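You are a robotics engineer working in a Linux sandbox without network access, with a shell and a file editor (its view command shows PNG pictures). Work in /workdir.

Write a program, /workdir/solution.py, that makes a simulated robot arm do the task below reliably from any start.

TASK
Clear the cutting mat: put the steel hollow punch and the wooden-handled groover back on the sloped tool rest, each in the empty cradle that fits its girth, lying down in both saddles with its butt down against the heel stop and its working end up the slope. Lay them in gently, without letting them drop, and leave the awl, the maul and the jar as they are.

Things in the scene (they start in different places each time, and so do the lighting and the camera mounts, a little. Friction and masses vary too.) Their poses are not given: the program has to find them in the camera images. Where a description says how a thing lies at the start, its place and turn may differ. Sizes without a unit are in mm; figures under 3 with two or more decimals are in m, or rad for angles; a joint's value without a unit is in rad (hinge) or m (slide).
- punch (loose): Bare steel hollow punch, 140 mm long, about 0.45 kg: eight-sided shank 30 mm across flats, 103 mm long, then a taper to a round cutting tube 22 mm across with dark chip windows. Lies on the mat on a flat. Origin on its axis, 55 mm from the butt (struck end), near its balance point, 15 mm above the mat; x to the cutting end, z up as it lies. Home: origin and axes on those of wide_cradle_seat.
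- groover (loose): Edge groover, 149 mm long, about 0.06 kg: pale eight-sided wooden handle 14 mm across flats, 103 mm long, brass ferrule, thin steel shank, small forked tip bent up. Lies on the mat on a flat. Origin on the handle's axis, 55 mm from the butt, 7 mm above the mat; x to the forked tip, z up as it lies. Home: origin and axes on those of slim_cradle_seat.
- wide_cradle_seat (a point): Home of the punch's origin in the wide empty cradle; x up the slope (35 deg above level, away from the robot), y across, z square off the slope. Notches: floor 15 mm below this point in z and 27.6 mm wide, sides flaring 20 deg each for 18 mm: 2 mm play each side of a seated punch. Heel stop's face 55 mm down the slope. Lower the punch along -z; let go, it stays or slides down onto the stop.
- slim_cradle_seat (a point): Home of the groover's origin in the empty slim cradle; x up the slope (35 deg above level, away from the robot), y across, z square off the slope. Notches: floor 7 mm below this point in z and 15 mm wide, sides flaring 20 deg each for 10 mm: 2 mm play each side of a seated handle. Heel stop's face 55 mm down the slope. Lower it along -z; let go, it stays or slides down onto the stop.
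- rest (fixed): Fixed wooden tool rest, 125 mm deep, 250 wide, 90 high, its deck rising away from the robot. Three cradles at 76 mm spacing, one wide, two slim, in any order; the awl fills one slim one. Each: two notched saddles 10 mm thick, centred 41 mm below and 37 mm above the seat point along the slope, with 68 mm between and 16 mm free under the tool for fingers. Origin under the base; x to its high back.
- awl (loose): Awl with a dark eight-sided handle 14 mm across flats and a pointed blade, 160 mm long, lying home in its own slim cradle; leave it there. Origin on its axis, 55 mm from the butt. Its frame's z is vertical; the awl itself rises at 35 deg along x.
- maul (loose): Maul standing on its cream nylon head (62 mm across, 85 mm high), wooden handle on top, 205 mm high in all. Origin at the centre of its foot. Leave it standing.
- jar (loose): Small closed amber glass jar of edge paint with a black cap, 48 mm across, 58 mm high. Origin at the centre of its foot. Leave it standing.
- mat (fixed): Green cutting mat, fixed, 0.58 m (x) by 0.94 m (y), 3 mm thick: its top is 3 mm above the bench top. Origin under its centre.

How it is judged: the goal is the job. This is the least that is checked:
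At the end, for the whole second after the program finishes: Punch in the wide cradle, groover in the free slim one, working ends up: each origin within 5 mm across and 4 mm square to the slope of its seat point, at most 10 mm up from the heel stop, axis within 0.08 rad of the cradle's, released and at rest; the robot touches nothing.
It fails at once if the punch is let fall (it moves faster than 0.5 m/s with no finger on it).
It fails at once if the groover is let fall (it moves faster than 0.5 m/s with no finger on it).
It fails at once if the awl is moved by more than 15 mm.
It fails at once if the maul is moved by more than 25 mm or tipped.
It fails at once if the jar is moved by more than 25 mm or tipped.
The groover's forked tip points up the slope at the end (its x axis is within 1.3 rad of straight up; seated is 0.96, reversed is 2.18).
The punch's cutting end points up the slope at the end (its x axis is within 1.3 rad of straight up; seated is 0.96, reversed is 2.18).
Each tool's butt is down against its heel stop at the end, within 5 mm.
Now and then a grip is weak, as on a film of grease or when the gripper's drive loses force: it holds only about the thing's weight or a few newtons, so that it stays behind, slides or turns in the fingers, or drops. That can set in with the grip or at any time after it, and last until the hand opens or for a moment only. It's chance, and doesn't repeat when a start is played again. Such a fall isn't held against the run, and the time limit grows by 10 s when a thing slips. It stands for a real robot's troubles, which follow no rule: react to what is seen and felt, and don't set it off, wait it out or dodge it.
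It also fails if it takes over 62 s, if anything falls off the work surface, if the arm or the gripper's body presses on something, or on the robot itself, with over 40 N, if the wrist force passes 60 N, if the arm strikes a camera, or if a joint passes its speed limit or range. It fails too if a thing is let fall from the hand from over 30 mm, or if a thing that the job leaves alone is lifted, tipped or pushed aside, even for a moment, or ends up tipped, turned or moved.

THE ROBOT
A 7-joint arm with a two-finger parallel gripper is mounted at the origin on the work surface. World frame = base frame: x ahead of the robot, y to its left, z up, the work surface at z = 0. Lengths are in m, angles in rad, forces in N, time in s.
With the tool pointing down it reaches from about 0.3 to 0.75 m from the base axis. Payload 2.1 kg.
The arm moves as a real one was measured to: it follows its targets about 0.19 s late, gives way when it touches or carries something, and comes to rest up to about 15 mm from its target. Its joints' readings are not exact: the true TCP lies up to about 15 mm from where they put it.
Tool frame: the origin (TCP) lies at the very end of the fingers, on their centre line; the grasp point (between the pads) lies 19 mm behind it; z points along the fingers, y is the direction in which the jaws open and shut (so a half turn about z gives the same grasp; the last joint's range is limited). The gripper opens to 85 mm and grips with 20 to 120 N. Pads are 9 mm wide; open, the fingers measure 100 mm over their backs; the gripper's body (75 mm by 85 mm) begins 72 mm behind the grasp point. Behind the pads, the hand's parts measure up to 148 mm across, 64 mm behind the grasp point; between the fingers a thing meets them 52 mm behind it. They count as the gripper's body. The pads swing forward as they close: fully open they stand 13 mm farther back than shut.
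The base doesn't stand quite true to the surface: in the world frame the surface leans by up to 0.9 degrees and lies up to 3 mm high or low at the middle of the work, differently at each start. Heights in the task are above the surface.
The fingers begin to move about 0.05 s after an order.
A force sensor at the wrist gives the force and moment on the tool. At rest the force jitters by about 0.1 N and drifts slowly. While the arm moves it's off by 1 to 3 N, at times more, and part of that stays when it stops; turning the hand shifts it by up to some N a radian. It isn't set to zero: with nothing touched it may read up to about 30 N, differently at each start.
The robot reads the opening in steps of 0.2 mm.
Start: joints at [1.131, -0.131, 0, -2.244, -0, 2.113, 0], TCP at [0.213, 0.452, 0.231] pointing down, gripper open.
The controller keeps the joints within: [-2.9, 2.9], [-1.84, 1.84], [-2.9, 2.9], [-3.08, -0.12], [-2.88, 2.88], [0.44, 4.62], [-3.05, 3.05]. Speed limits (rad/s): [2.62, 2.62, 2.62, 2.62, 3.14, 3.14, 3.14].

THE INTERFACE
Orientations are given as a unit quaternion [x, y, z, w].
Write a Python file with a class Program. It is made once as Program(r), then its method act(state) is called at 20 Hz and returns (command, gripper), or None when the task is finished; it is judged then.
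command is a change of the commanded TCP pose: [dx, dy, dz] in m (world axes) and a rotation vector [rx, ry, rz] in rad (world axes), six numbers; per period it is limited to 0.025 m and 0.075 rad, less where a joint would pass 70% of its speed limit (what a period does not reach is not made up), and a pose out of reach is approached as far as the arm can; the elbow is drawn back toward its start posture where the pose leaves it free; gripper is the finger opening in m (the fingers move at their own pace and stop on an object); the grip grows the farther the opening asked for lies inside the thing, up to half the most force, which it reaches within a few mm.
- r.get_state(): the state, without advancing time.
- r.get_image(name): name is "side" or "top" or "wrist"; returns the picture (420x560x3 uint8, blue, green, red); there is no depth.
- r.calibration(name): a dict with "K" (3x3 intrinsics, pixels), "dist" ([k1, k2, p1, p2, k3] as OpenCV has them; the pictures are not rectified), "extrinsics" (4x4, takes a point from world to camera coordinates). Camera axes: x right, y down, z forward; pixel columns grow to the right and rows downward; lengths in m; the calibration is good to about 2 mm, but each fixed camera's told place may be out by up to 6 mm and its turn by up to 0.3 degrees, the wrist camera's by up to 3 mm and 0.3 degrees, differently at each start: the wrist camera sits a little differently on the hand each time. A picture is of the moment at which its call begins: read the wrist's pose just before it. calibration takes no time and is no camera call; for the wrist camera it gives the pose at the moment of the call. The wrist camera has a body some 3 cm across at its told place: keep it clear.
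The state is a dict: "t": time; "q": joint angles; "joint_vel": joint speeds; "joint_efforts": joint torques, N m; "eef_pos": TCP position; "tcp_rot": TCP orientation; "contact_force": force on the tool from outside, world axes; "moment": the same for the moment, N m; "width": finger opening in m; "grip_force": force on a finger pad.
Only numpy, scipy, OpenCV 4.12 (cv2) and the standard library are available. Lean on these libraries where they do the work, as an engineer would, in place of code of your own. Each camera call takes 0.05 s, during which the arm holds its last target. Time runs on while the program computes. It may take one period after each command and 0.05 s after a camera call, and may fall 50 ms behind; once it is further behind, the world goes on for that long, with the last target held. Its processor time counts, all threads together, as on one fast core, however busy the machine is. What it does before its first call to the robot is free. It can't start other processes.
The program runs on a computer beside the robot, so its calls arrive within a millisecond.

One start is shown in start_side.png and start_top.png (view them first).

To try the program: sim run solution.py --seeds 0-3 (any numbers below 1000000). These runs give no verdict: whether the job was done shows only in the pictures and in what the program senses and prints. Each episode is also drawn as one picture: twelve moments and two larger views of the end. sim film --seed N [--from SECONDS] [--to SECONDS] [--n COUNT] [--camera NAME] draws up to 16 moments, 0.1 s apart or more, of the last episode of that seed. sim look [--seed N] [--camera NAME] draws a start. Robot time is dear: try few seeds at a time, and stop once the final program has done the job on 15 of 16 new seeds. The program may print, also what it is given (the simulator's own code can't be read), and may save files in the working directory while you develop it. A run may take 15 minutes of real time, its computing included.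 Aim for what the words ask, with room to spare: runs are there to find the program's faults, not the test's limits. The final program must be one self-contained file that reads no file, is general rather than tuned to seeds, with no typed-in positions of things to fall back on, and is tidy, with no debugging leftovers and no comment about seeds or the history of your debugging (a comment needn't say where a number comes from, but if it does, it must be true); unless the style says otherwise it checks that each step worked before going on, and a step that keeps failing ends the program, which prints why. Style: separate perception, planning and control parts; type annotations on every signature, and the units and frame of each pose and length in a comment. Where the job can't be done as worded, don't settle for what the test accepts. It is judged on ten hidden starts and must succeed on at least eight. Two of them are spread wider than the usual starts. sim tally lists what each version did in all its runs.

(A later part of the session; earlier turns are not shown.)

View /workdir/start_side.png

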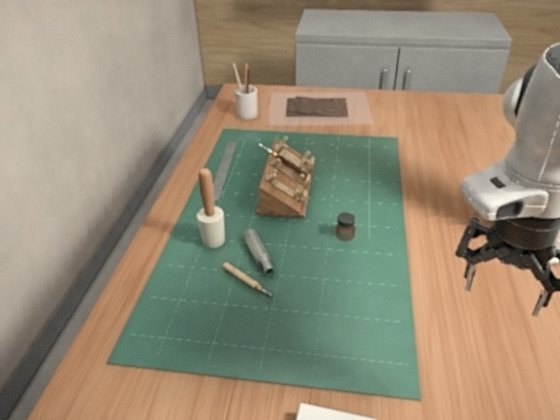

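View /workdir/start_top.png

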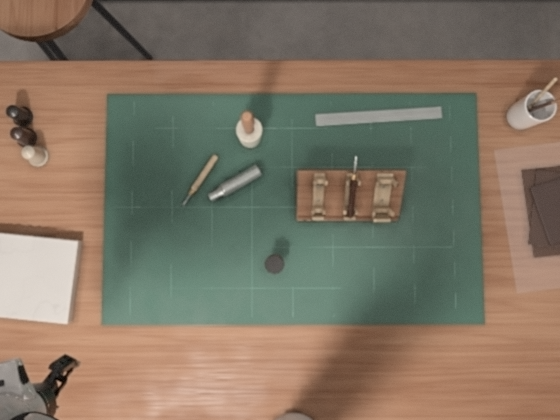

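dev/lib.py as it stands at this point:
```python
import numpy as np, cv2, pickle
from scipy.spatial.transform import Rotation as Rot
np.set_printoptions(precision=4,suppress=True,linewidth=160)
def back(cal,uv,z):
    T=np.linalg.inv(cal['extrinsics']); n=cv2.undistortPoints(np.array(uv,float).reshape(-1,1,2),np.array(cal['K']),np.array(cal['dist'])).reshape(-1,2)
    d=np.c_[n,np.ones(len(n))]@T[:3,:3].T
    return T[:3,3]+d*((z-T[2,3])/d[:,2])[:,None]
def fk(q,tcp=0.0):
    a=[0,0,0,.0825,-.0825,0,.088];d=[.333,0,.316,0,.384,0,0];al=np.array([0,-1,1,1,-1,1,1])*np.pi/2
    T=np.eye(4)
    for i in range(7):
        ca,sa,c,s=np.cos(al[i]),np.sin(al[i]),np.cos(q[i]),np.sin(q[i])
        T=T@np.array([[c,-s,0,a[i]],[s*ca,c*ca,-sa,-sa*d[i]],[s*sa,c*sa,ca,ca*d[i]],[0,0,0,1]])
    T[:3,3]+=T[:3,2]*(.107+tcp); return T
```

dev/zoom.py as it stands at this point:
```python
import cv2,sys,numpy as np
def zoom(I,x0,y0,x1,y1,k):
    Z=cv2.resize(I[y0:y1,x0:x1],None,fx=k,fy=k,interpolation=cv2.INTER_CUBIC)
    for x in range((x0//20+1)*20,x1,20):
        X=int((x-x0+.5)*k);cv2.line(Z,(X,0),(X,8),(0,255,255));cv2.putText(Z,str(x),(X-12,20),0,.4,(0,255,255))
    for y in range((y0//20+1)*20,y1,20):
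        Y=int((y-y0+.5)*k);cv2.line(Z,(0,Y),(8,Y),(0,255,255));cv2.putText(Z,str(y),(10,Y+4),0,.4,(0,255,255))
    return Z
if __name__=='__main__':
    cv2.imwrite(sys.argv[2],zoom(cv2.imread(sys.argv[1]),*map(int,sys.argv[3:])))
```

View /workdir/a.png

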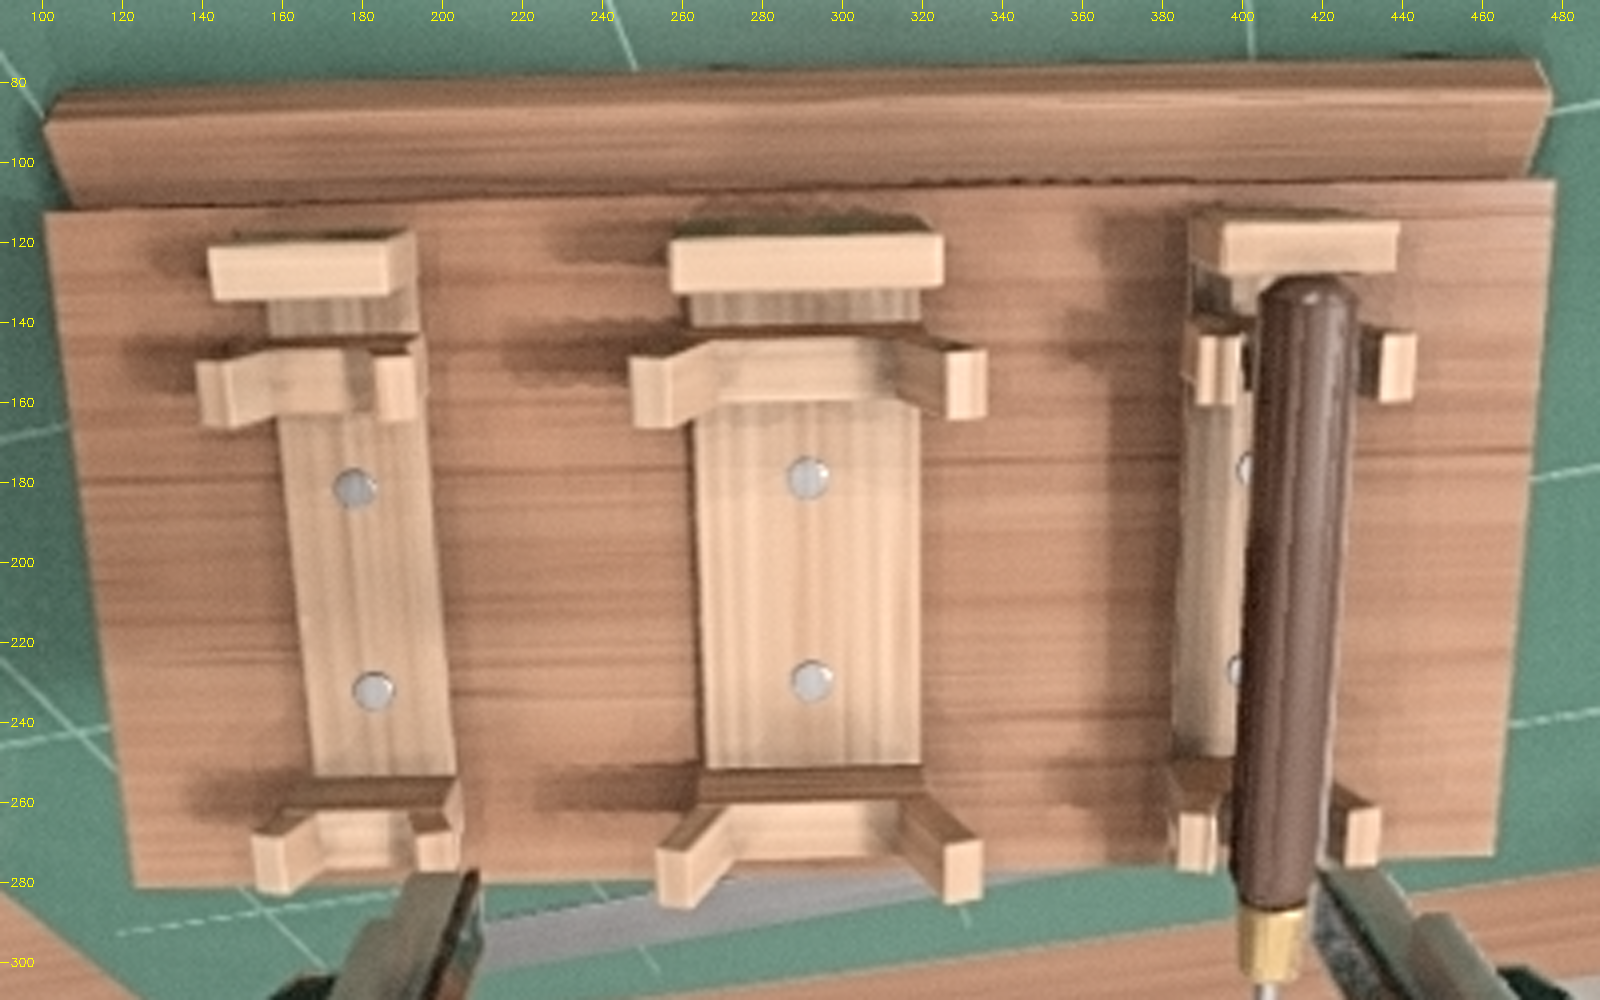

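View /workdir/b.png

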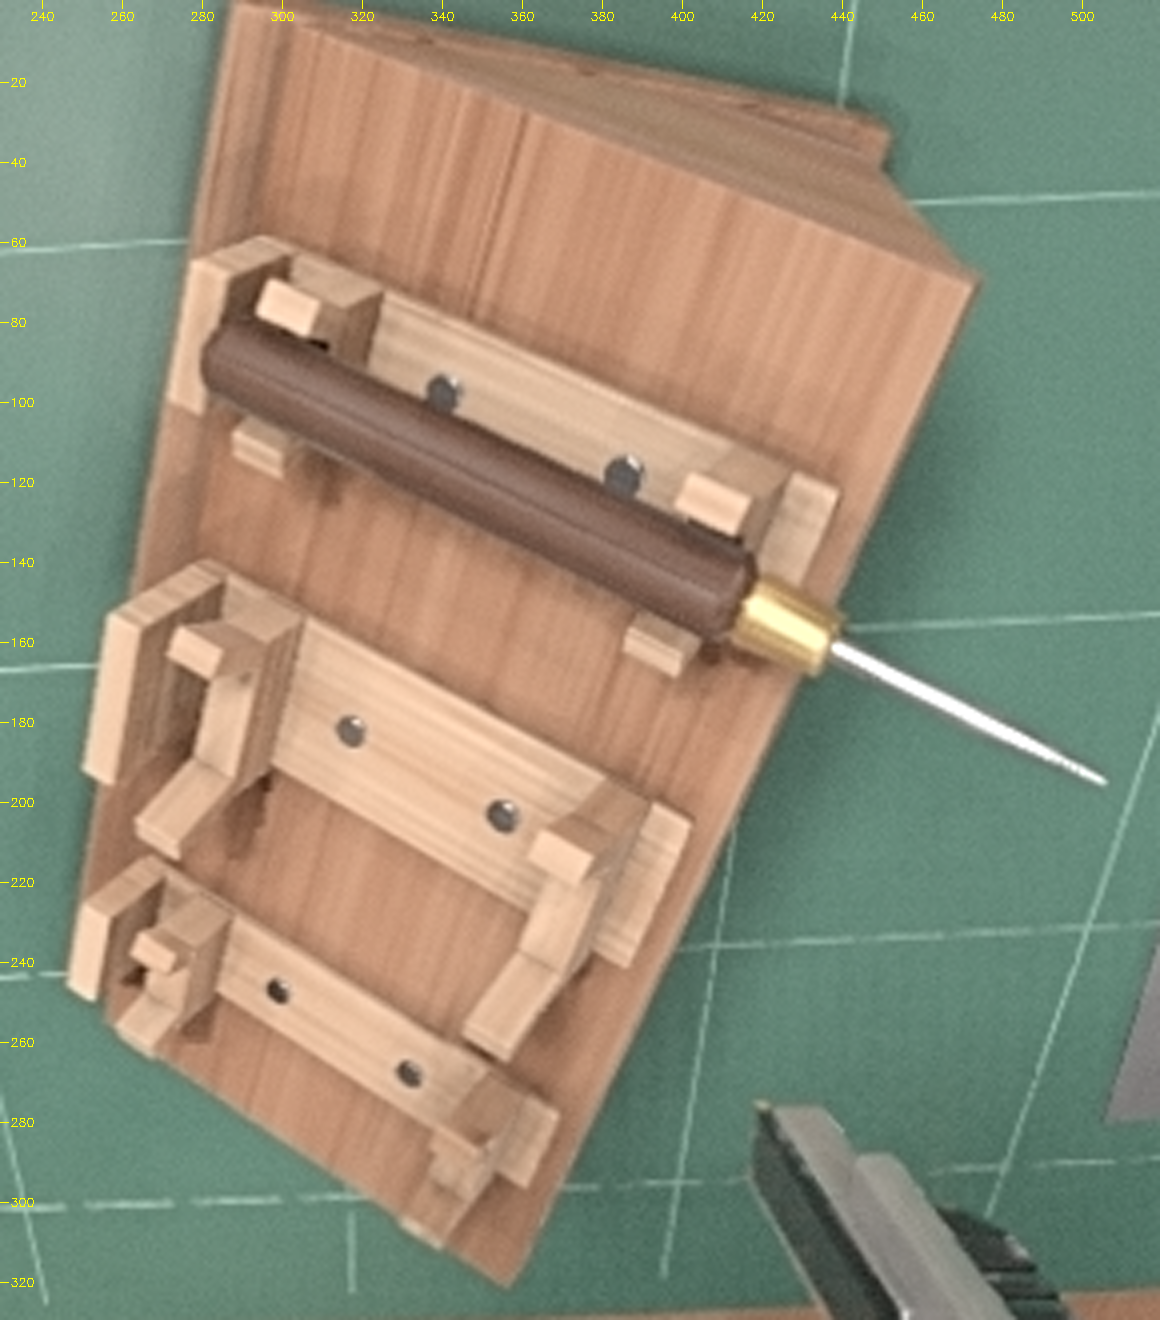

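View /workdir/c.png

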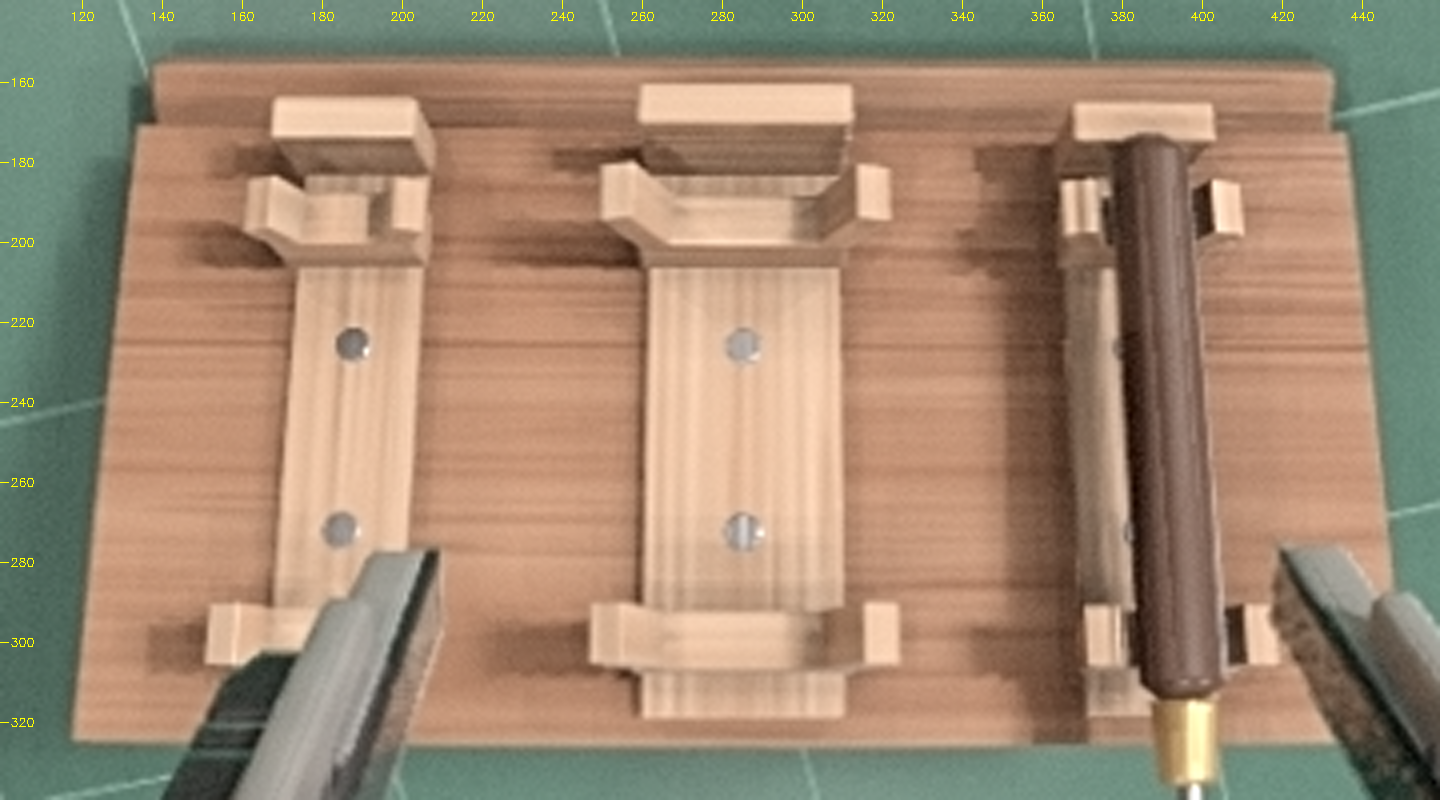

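```bash
cd /workdir; cat > dev/ba.py <<'E'
import sys;sys.path.insert(0,'dev')
from lib import *
from scipy.optimize import least_squares
log,sh=pickle.load(open('data/p1.pkl','rb'));W=[s for s in sh if s[0]=='wrist']
P=dict(dlo=-70,dhi=62,dz=-19,dw=125,bx=-85,bz=0,bx2=-90,bz2=-10,hx=-63,hzw=20,hzs=12,hww=19,hws=12,wi=20.3,wo=25,wz=18,si=11.1,so=16,sz=10,s1=-20,s2=15,scz=-15,stz=-16,send=52,sww=19,sws=12,dzs=0,kx=30,kz=-80)
obs={9:[],12:[],13:[]}
def A(k,uv,e): obs[k].append((uv,e))
def quad(k,pts,xs,ys,z,c):
    for uv,(x,y) in zip(pts,[(xs[0],ys[0]),(xs[0],ys[1]),(xs[1],ys[1]),(xs[1],ys[0])]):
        if uv: A(k,uv,f'({x},{c}+{y},{z})')
quad(9,[(45,212),(1556,181),(1495,854),(135,887)],('dlo','dhi'),('-dw','dw'),'dz',0)
quad(12,[(138,125),(1347,132),None,(72,740)],('dlo','dhi'),('-dw','dw'),'dz',0)
quad(13,[None,None,(980,283),(511,1287)],('dlo','dhi'),('-dw','dw'),'dz',0)
A(9,(45,125),'(bx,-dw,bz)');A(9,(1551,91),'(bx,dw,bz)');A(12,(153,66),'(bx,-dw,bz)');A(12,(1332,72),'(bx,dw,bz)')
H=('hx',-55);lo=(-46,-36);up=(32,42)
quad(9,[(670,240),(942,234),(943,286),(672,292)],H,('-hww','hww'),'hzw',0)
quad(12,[(640,85),(852,86),(853,123),(639,122)],H,('-hww','hww'),'hzw',0)
quad(13,[(83,770),(108,614),(138,627),(112,785)],H,('-hww','hww'),'hzw',0)
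quad(9,[(208,247),(386,242),(388,294),(212,299)],H,('-hws','hws'),'hzs',-76)
quad(12,[(274,98),(416,98),(416,137),(272,136)],H,('-hws','hws'),'hzs',-76)
quad(9,[(630,357),(668,356),(672,427),(634,428)],lo,('-wo','-wi'),'wz',0);quad(9,[(946,350),(986,349),(986,417),(947,419)],lo,('wi','wo'),'wz',0)
quad(9,[(656,851),(692,850),(694,907),(659,908)],up,('-wo','-wi'),'wz',0);quad(9,[(944,841),(982,840),(981,901),(945,903)],up,('wi','wo'),'wz',0)
quad(12,[(601,165),(637,164),(636,220),(600,219)],lo,('-wo','-wi'),'wz',0);quad(12,[(857,165),(890,166),(891,220),(857,220)],lo,('wi','wo'),'wz',0)
quad(12,[(590,603),(626,603),(625,664),(590,664)],up,('-wo','-wi'),'wz',0);quad(12,[(863,603),(898,603),(899,664),(864,664)],up,('wi','wo'),'wz',0)
quad(9,[(197,362),(229,361),(233,428),(202,429)],lo,('-so','-si'),'sz',-76);quad(9,[(374,355),(413,355),(416,420),(379,421)],lo,('si','so'),'sz',-76)
quad(9,[(252,835),(285,834),(288,893),(257,894)],up,('-so','-si'),'sz',-76)
quad(12,[(247,177),(278,176),(276,232),(245,232)],lo,('-so','-si'),'sz',-76);quad(12,[(392,177),(423,177),(422,232),(391,232)],lo,('si','so'),'sz',-76)
quad(9,[(733,803),(902,800),(902,856),(735,859)],up,(-13.8,13.8),0,0)
for k,c,a,b in [(9,0,(808,478),(811,681)),(9,-76,(355,488),(374,691)),(12,0,(742,345),(744,531)),(12,-76,(352,344),(341,529)),(13,0,(351,731),(502,816)),(13,-76,(277,991),(409,1073)),(13,76,(443,393),(623,476))]:
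    A(k,a,f'(s1,{c},scz)');A(k,b,f'(s2,{c},scz)')
quad(9,[None,None,(921,765),(706,768)],(0,32),('-sww','sww'),'stz',0);quad(9,[None,None,(455,774),(313,777)],(0,32),('-sws','sws'),'stz',-76)
quad(12,[(648,268),(840,268),(844,717),(642,717)],(-36,'send'),('-sww','sww'),'stz',0);quad(12,[(297,267),(424,267),None,None],(-36,'send'),('-sws','sws'),'stz',-76)
quad(13,[None,None,(690,823),(628,967)],(-36,'send'),('-sww','sww'),'stz',0)
org={9:(90,60),12:(100,140),13:(230,0)};names=list(P)
K=W[9][2]['K'];D=np.array(W[9][2]['dist'])
uv={k:np.array([o[0] for o in obs[k]])/4-.5+org[k] for k in obs}
X=lambda k,p:np.array([eval(o[1],dict(p)) for o in obs[k]],float)
x0=list(P.values())
for k in obs:
    _,r,t=cv2.solvePnP(X(k,P),uv[k],K,D,flags=cv2.SOLVEPNP_SQPNP);x0+=list(r.ravel())+list(t.ravel())
n=len(P)
def res(x):
    p=dict(zip(names,x))
    return np.concatenate([(cv2.projectPoints(X(k,p),x[n+6*i:n+6*i+3],x[n+6*i+3:n+6*i+6],K,D)[0][:,0]-uv[k]).ravel() for i,k in enumerate(obs)]+[1e-3*(x[:n]-x0[:n])])
s=least_squares(res,np.array(x0),loss='soft_l1',f_scale=.5);print(np.std(s.fun),np.abs(s.fun).max());print({k:round(float(v),1) for k,v in zip(names,s.x)})
for i,k in enumerate(obs):
    T=np.eye(4);T[:3,:3]=cv2.Rodrigues(s.x[n+6*i:n+6*i+3])[0];T[:3,3]=s.x[n+6*i+3:n+6*i+6]/1e3
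    Tw=np.linalg.inv(W[k][2]['extrinsics'])@T;print(k,Tw[:3,3],Rot.from_matrix(Tw[:3,:3]).as_euler('ZYX',degrees=True))
E
python3 dev/ba.py; python3 dev/zoom.py data/w14.png a.png 220 20 380 310 4;python3 dev/zoom.py data/w2.png b.png 230 110 370 400 4; python3 dev/zoom.py data/w2.png c.png 130 250 500 420 4; python3 -c "
import cv2,numpy as np;cv2.imwrite('a.png',np.hstack([cv2.imread('a.png'),cv2.imread('b.png')]))"
```

View /workdir/a.png

View /workdir/c.png

```text
0.3019882099963956 1.297151008551623
{'dlo': -67.0, 'dhi': 55.2, 'dz': -20.3, 'dw': 125.2, 'bx': -81.4, 'bz': -24.6, 'bx2': -90.0, 'bz2': -10.0, 'hx': -62.6, 'hzw': 14.9, 'hzs': 6.9, 'hww': 19.6, 'hws': 13.5, 'wi': 20.0, 'wo': 25.9, 'wz': 17.3, 'si': 10.9, 'so': 16.4, 'sz': 9.1, 's1': -20.1, 's2': 15.8, 'scz': -14.7, 'stz': -16.1, 'send': 49.8, 'sww': 18.8, 'sws': 12.6, 'dzs': 0.0, 'kx': 30.0, 'kz': -80.0}
9 [ 0.5852 -0.1907  0.0865] [-13.4401 -35.9727  -0.1543]
12 [ 0.5845 -0.2     0.0846] [-13.3358 -35.0771  -1.0111]
13 [ 0.5848 -0.2008  0.0891] [-13.4531 -35.647   -0.4245]
```

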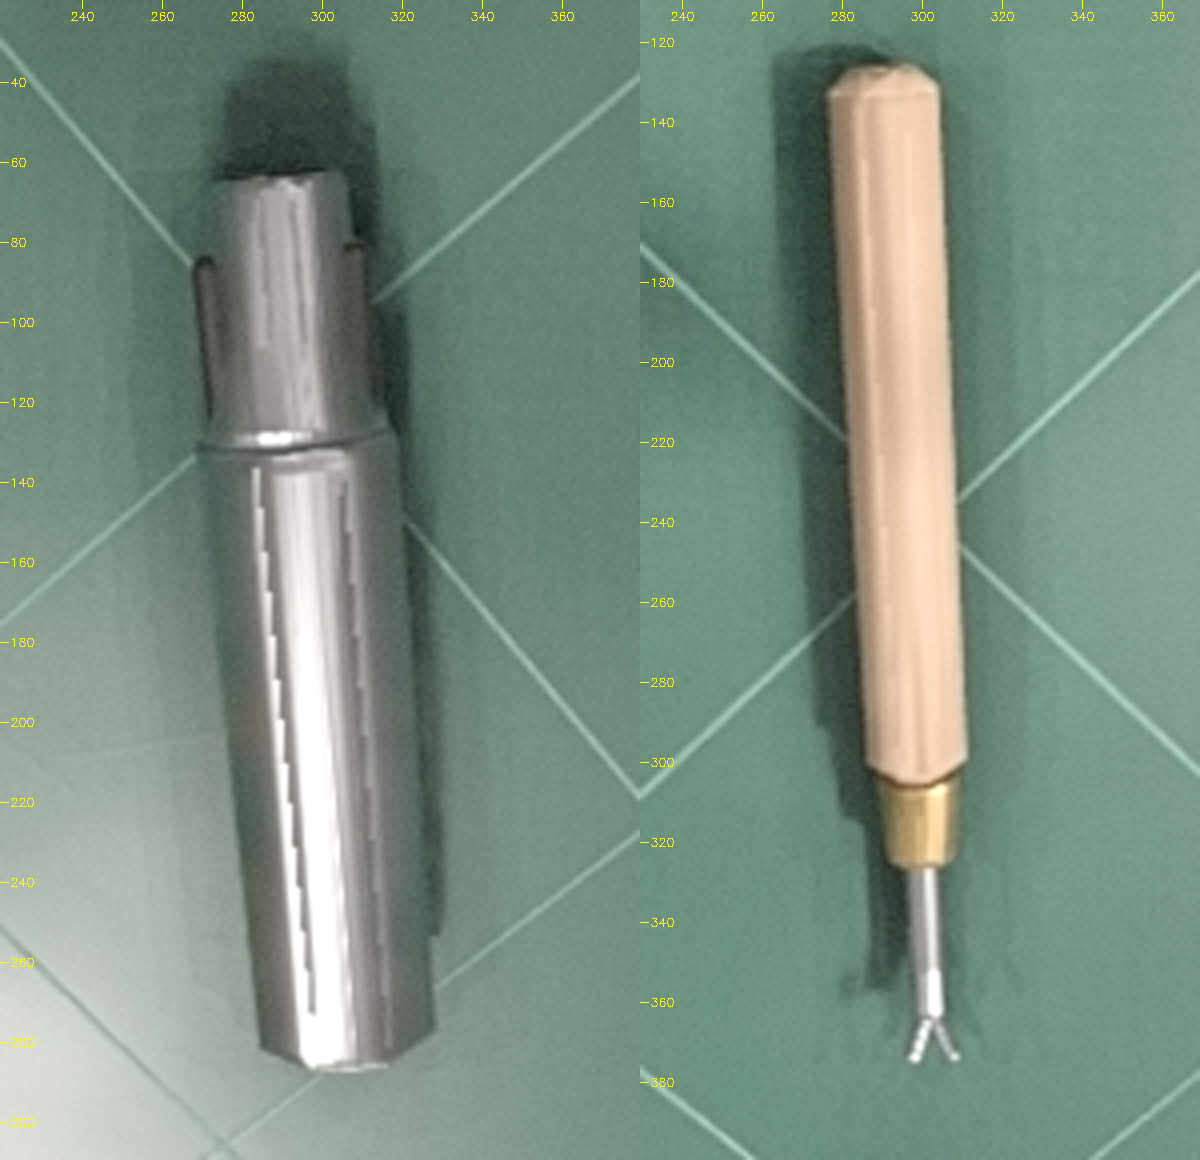

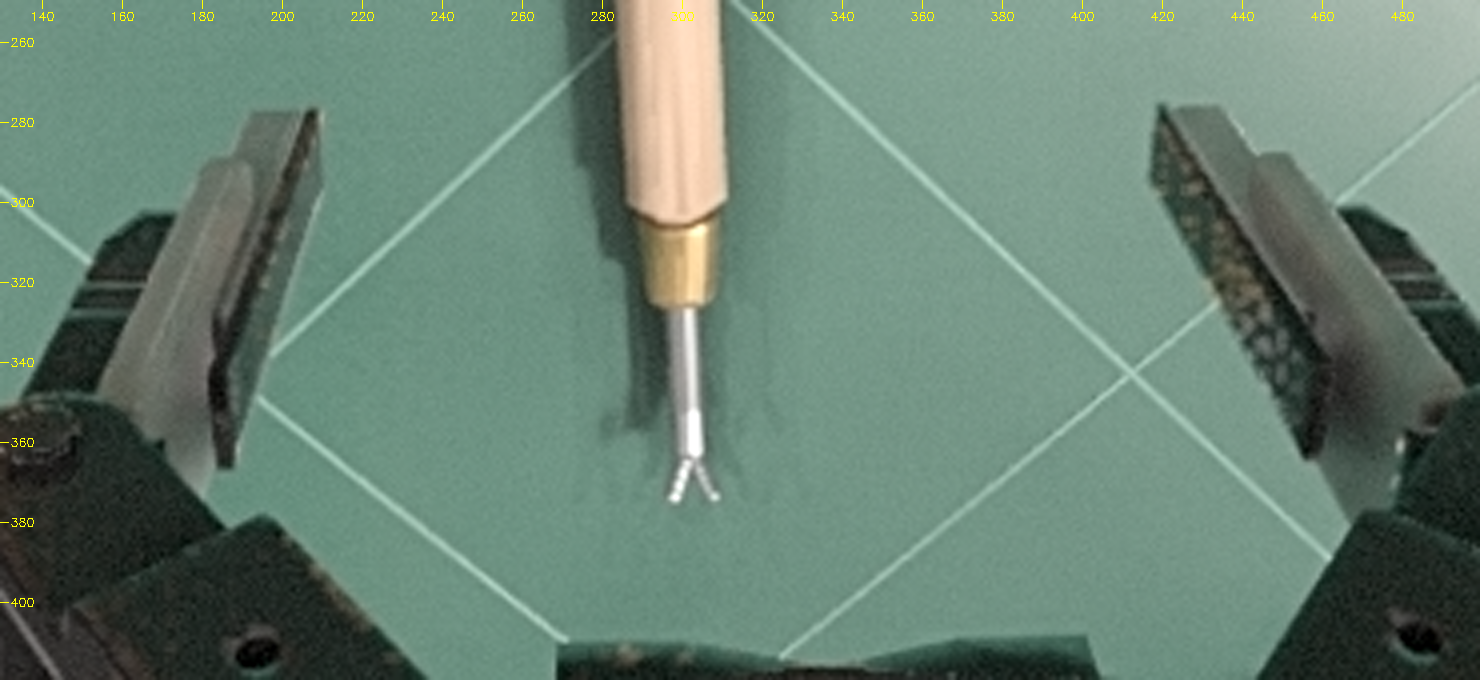

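```bash
cd /workdir; cat > dev/plot.py <<'E'
import cv2,numpy as np
COL=[(0,0,220),(0,150,0),(220,0,0),(0,160,200),(160,0,160),(100,100,0),(0,0,0)]
def plot(t,Y,title,w=1500,h=230,lim=None,marks=()):
    Y=np.asarray(Y).reshape(len(t),-1);I=np.full((h,w,3),255,np.uint8);lo,hi=lim or (Y.min(),Y.max()+1e-9)
    fx=lambda x:50+(x-t[0])/(t[-1]-t[0])*(w-60);fy=lambda y:h-15-(np.clip(y,lo,hi)-lo)/(hi-lo)*(h-30)
    for y in np.linspace(lo,hi,5): cv2.line(I,(50,int(fy(y))),(w,int(fy(y))),(215,)*3);cv2.putText(I,'%.3g'%y,(0,int(fy(y))+4),0,.4,(0,0,0))
    for x in range(int(t[0])+1,int(t[-1])+1): cv2.line(I,(int(fx(x)),10),(int(fx(x)),h-15),(230,)*3);cv2.putText(I,str(x),(int(fx(x))-5,h-3),0,.35,(0,0,0))
    for k in range(Y.shape[1]): cv2.polylines(I,[np.c_[fx(np.array(t)),fy(Y[:,k])].astype(np.int32)],False,COL[k],1,cv2.LINE_AA)
    cv2.putText(I,title,(60,12),0,.45,(0,0,0));return I
E
python3 -c "
import sys;sys.path.insert(0,'dev')
from lib import *;from plot import *
log,sh=pickle.load(open('data/p1.pkl','rb'))
t=np.array([l[0]['t'] for l in log]);m=np.array([l[0]['eef_pos'] for l in log]);c=np.array([l[1] for l in log])
k=t<12
for d in (.1,.15,.2,.25,.3):
  cd=np.array([np.interp(t-d,t,c[:,i]) for i in range(3)]).T;print(d,np.std((m-cd)[k]))
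cd=np.array([np.interp(t-.2,t,c[:,i]) for i in range(3)]).T
F=np.array([l[0]['contact_force'] for l in log]);print(np.diff(t).max(),np.unique(np.diff(t).round(3)))
cv2.imwrite('m.png',np.vstack([plot(t,c,'cmd'),plot(t,(m-cd)*1e3,'err'),plot(t,F-F[0],'F'),plot(t,[l[0]['joint_vel'] for l in log],'qd'),plot(t,[l[0]['width'] for l in log],'w')]))"
```

View /workdir/m.png

```bash
cd /workdir; mkdir -p data/tops; for s in $(seq 100 159); do p=$(sim look --seed $s --camera top | awk '{print $2}'); mv $p data/tops/top_$s.png; done; ls data/tops | wc -l; sim tally
```

```text
0.1 0.014237379575983988
0.15 0.010342634624967392
0.2 0.006864554030981965
0.25 0.0049110288276763255
0.3 0.006201544977617211
0.20000000000000107 [0.05 0.1  0.2 ]
```

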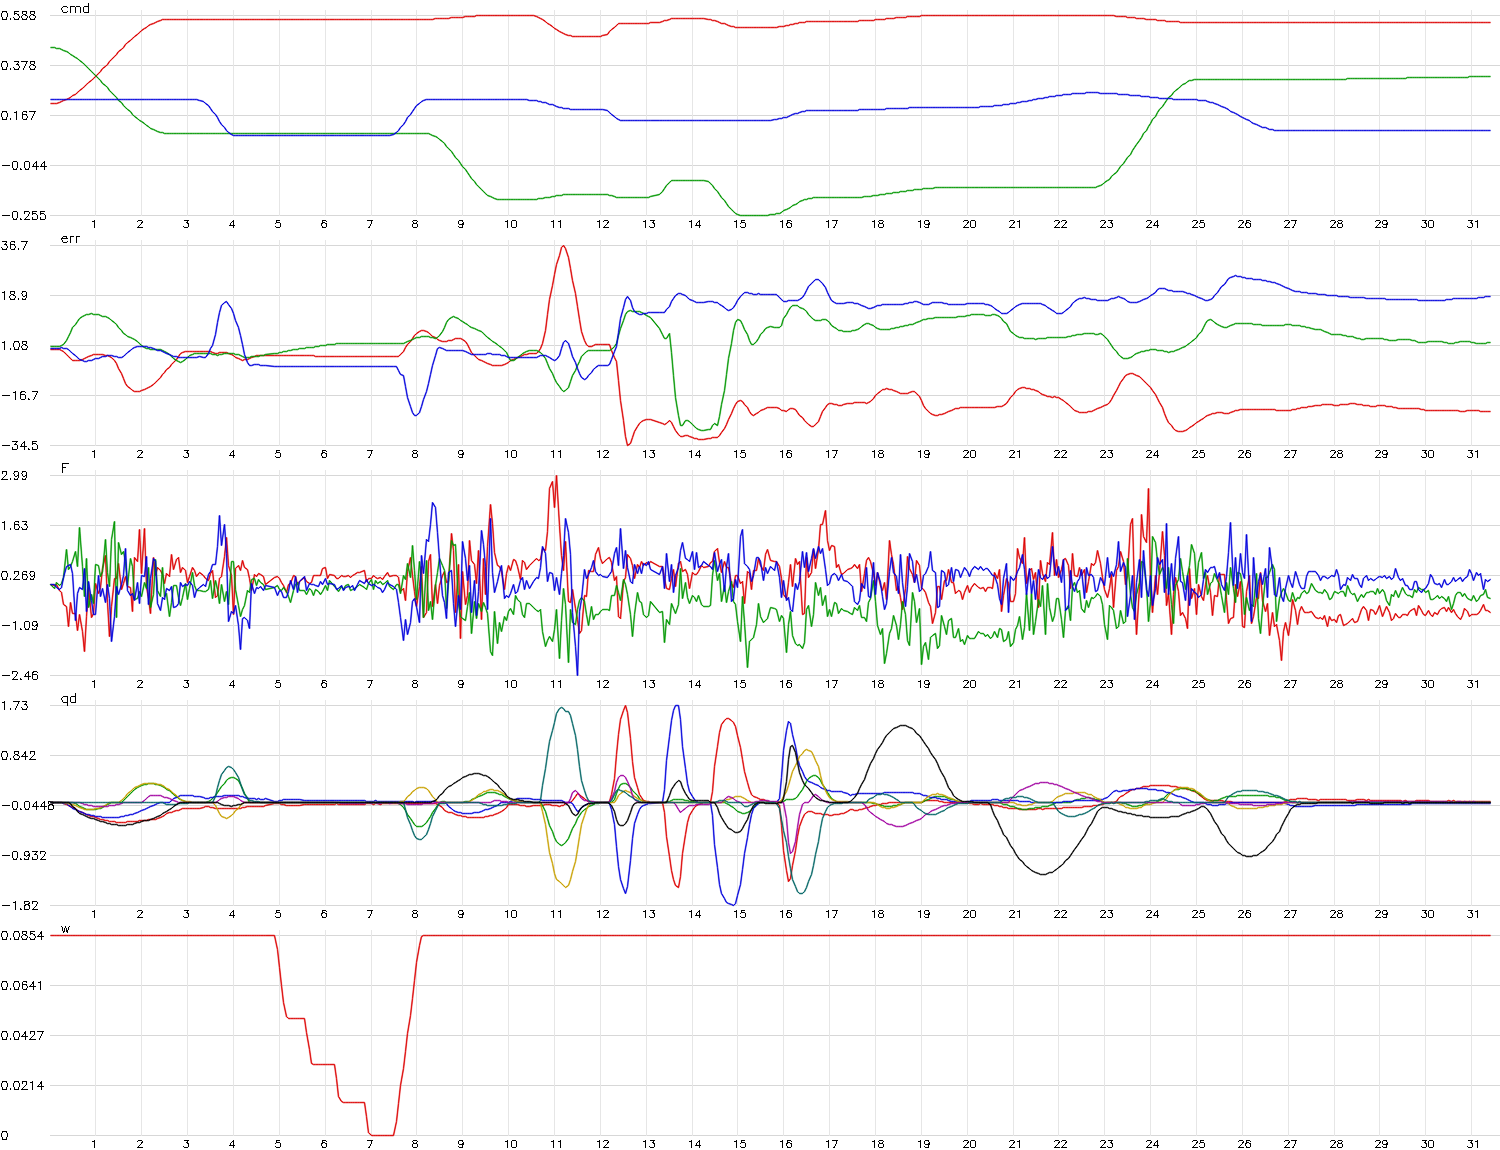

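```text
60
version 1, dev/probe0.py: 1 runs, on seeds 0; peak wrist force 0 N, highest fall 0 mm, largest shift of a thing to be left alone 0 mm
version 2, dev/probe1.py: 1 runs, on seeds 0; peak wrist force 2 N, highest fall 0 mm, largest shift of a thing to be left alone 0 mm
The program as it stands hasn't run.
```

```bash
cd /workdir; cat > dev/col.py <<'E'
import sys;sys.path.insert(0,'dev')
from lib import *
d=pickle.load(open('data/p0_0.pkl','rb'))
L=lambda I:cv2.cvtColor(I.astype(np.float32)/255,cv2.COLOR_BGR2Lab)
T=L(d['top'][0])
for n,(x,y) in dict(mat=(180,290),bench=(200,360),groover=(255,215),punch=(152,230),maul=(228,150),jar=(288,302),deck=(420,200),ruler=(370,120)).items(): print(n,T[y,x])
rows=[]
for f in ['data/tops/top_100.png','data/tops/top_101.png','data/w14.png','data/w1.png']:
    I=cv2.imread(f);l=cv2.GaussianBlur(L(I),(0,0),.8)
    g=lambda m:cv2.cvtColor(np.clip(m,0,255).astype(np.uint8),cv2.COLOR_GRAY2BGR)
    rows.append(np.hstack([I,g(l[...,1]/(l[...,0]+16)*400+128),g(l[...,2]/(l[...,0]+16)*400+128)]))
cv2.imwrite('m.png',np.vstack(rows))
from scipy.optimize import least_squares
def ik(p,yaw,pitch,q3):
    R=(Rot.from_euler('ZYX',[yaw,pitch,0])*Rot.from_euler('x',np.pi)).as_matrix();az=np.arctan2(p[1],p[0])
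    def f(q):
        T=fk(q,.1914);return np.r_[T[:3,3]-p,Rot.from_matrix(T[:3,:3]@R.T).as_rotvec(),q[2]-q3]
    s=least_squares(f,[az-q3,.3,q3,-2,0,2.3,az-yaw]);return s.x,s.cost
for r in (.4,.6,.75):
  for q3 in (0,-.3):
    for dy in (0,1.57,2.9,3.14,-2.9): print(r,q3,dy,*ik(np.array([r,0,.02]),dy,.3,q3))
E
python3 dev/col.py
```

View /workdir/m.png

```text
mat [ 53.418  -11.0625   3.9219]
bench [53.7659 11.75   16.5625]
groover [74.1455  5.7656 15.1562]
punch [77.4353  0.6875  1.375 ]
maul [81.6833 -0.4844  8.1875]
jar [27.5635  0.4375  1.5312]
deck [49.1577 12.125  18.7656]
ruler [65.7471  1.2656  1.0312]
0.4 0 0 [ 0.      0.2032 -0.     -2.4281  0.      2.3313  0.    ] 8.94750842857213e-23
0.4 0 1.57 [ 0.1076  0.0759  0.     -2.6612 -0.6271  2.6173 -0.8971] 8.675991581484489e-22
0.4 0 2.9 [-0.2132  0.0504 -0.     -2.7902 -1.4322  3.1331 -1.6823] 6.229366149535439e-18
0.4 0 3.14 [ 0.0028  0.0241 -0.     -2.971   0.0086  3.2952 -3.1458] 7.882645552594814e-26
0.4 0 -2.9 [ 0.2132  0.0504 -0.     -2.7902  1.4322  3.1331  1.6823] 6.2287590063225664e-18
0.4 -0.3 0 [ 0.3081  0.213  -0.3    -2.4274  0.0882  2.3286 -0.0653] 8.137057161583798e-22
0.4 -0.3 1.57 [ 0.4136  0.0783 -0.3    -2.6652 -0.5879  2.6303 -0.9246] 3.387541481272964e-26
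0.4 -0.3 2.9 [ 0.6205  0.1048 -0.3001 -2.8451  1.1347  3.2834 -3.7217] 1.2595955672922993e-05
0.4 -0.3 3.14 [ 0.2758  0.0254 -0.3    -2.9703 -0.0906  3.2951 -3.0713] 8.719653701352245e-30
0.4 -0.3 -2.9 [ 0.5149  0.0535 -0.3    -2.7877  1.4489  3.1185  1.6723] 1.7026571093789177e-21
0.6 0 0 [ 0.      0.6822 -0.     -1.6203  0.      2.0025  0.    ] 1.2302385204299949e-26
0.6 0 1.57 [ 0.099   0.5005 -0.     -1.9862 -0.4522  2.4035 -1.1214] 1.1764427719996099e-20
0.6 0 2.9 [-0.0245  0.3862  0.     -2.3101 -0.3988  2.977  -2.54  ] 1.0894750639225955e-16
0.6 0 3.14 [-0.0003  0.3833  0.     -2.3347 -0.0032  3.018  -3.1372] 5.136822947989477e-20
0.6 0 -2.9 [ 0.0245  0.3862 -0.     -2.3101  0.3988  2.977   2.54  ] 1.089373132607109e-16
0.6 -0.3 0 [ 0.2498  0.7073 -0.3    -1.6164  0.2081  1.9874 -0.1251] 3.635692494801527e-23
0.6 -0.3 1.57 [ 0.3887  0.5194 -0.3    -1.9992 -0.2364  2.4473 -1.2605] 5.33912490964241e-23
0.6 -0.3 2.9 [ 0.3488  0.4054 -0.3    -2.3237  0.1443  2.9963 -2.9512] 1.296729978611351e-17
0.6 -0.3 3.14 [ 0.3714  0.4113 -0.3    -2.306   0.5428  2.9772 -3.5511] 1.1925110126196904e-22
0.6 -0.3 -2.9 [ 0.3572  0.4141 -0.3    -2.2722  0.7603  2.9066  2.2771] 2.0622004290710983e-30
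0.75 0 0 [ 0.      1.3179 -0.     -0.467   0.      1.4948  0.    ] 0.0005508781890748839
0.75 0 1.57 [ 0.0971  0.9318 -0.     -1.2231 -0.3471  2.0975 -1.2884] 6.992438110750217e-28
0.75 0 2.9 [ 0.0101  0.7097  0.     -1.723  -0.1799  2.7177 -2.7363] 2.6886814412486854e-18
0.75 0 3.14 [ 0.0001  0.7053  0.     -1.738  -0.0013  2.7432 -3.1389] 9.153043225642538e-25
0.75 0 -2.9 [-0.0101  0.7097  0.     -1.723   0.1799  2.7177  2.7363] 2.6884898727839974e-18
0.75 -0.3 0 [ 0.0808  1.3305 -0.3    -0.464   0.2817  1.485  -0.0537] 0.0005552602378969429
0.75 -0.3 1.57 [ 0.2991  0.9545 -0.3    -1.2322 -0.064   2.1278 -1.4175] 3.718818697809252e-28
0.75 -0.3 2.9 [ 0.2949  0.7389 -0.3    -1.7204  0.2456  2.7118 -3.0105] 3.4800540850742766e-18
0.75 -0.3 3.14 [ 0.2842  0.7369 -0.3    -1.7217  0.4206  2.7063 -3.4094] 1.453381417022901e-29
0.75 -0.3 -2.9 [ 0.2647  0.7422 -0.3    -1.6983  0.5617  2.6558  2.5013] 5.5610326095660985e-27
```

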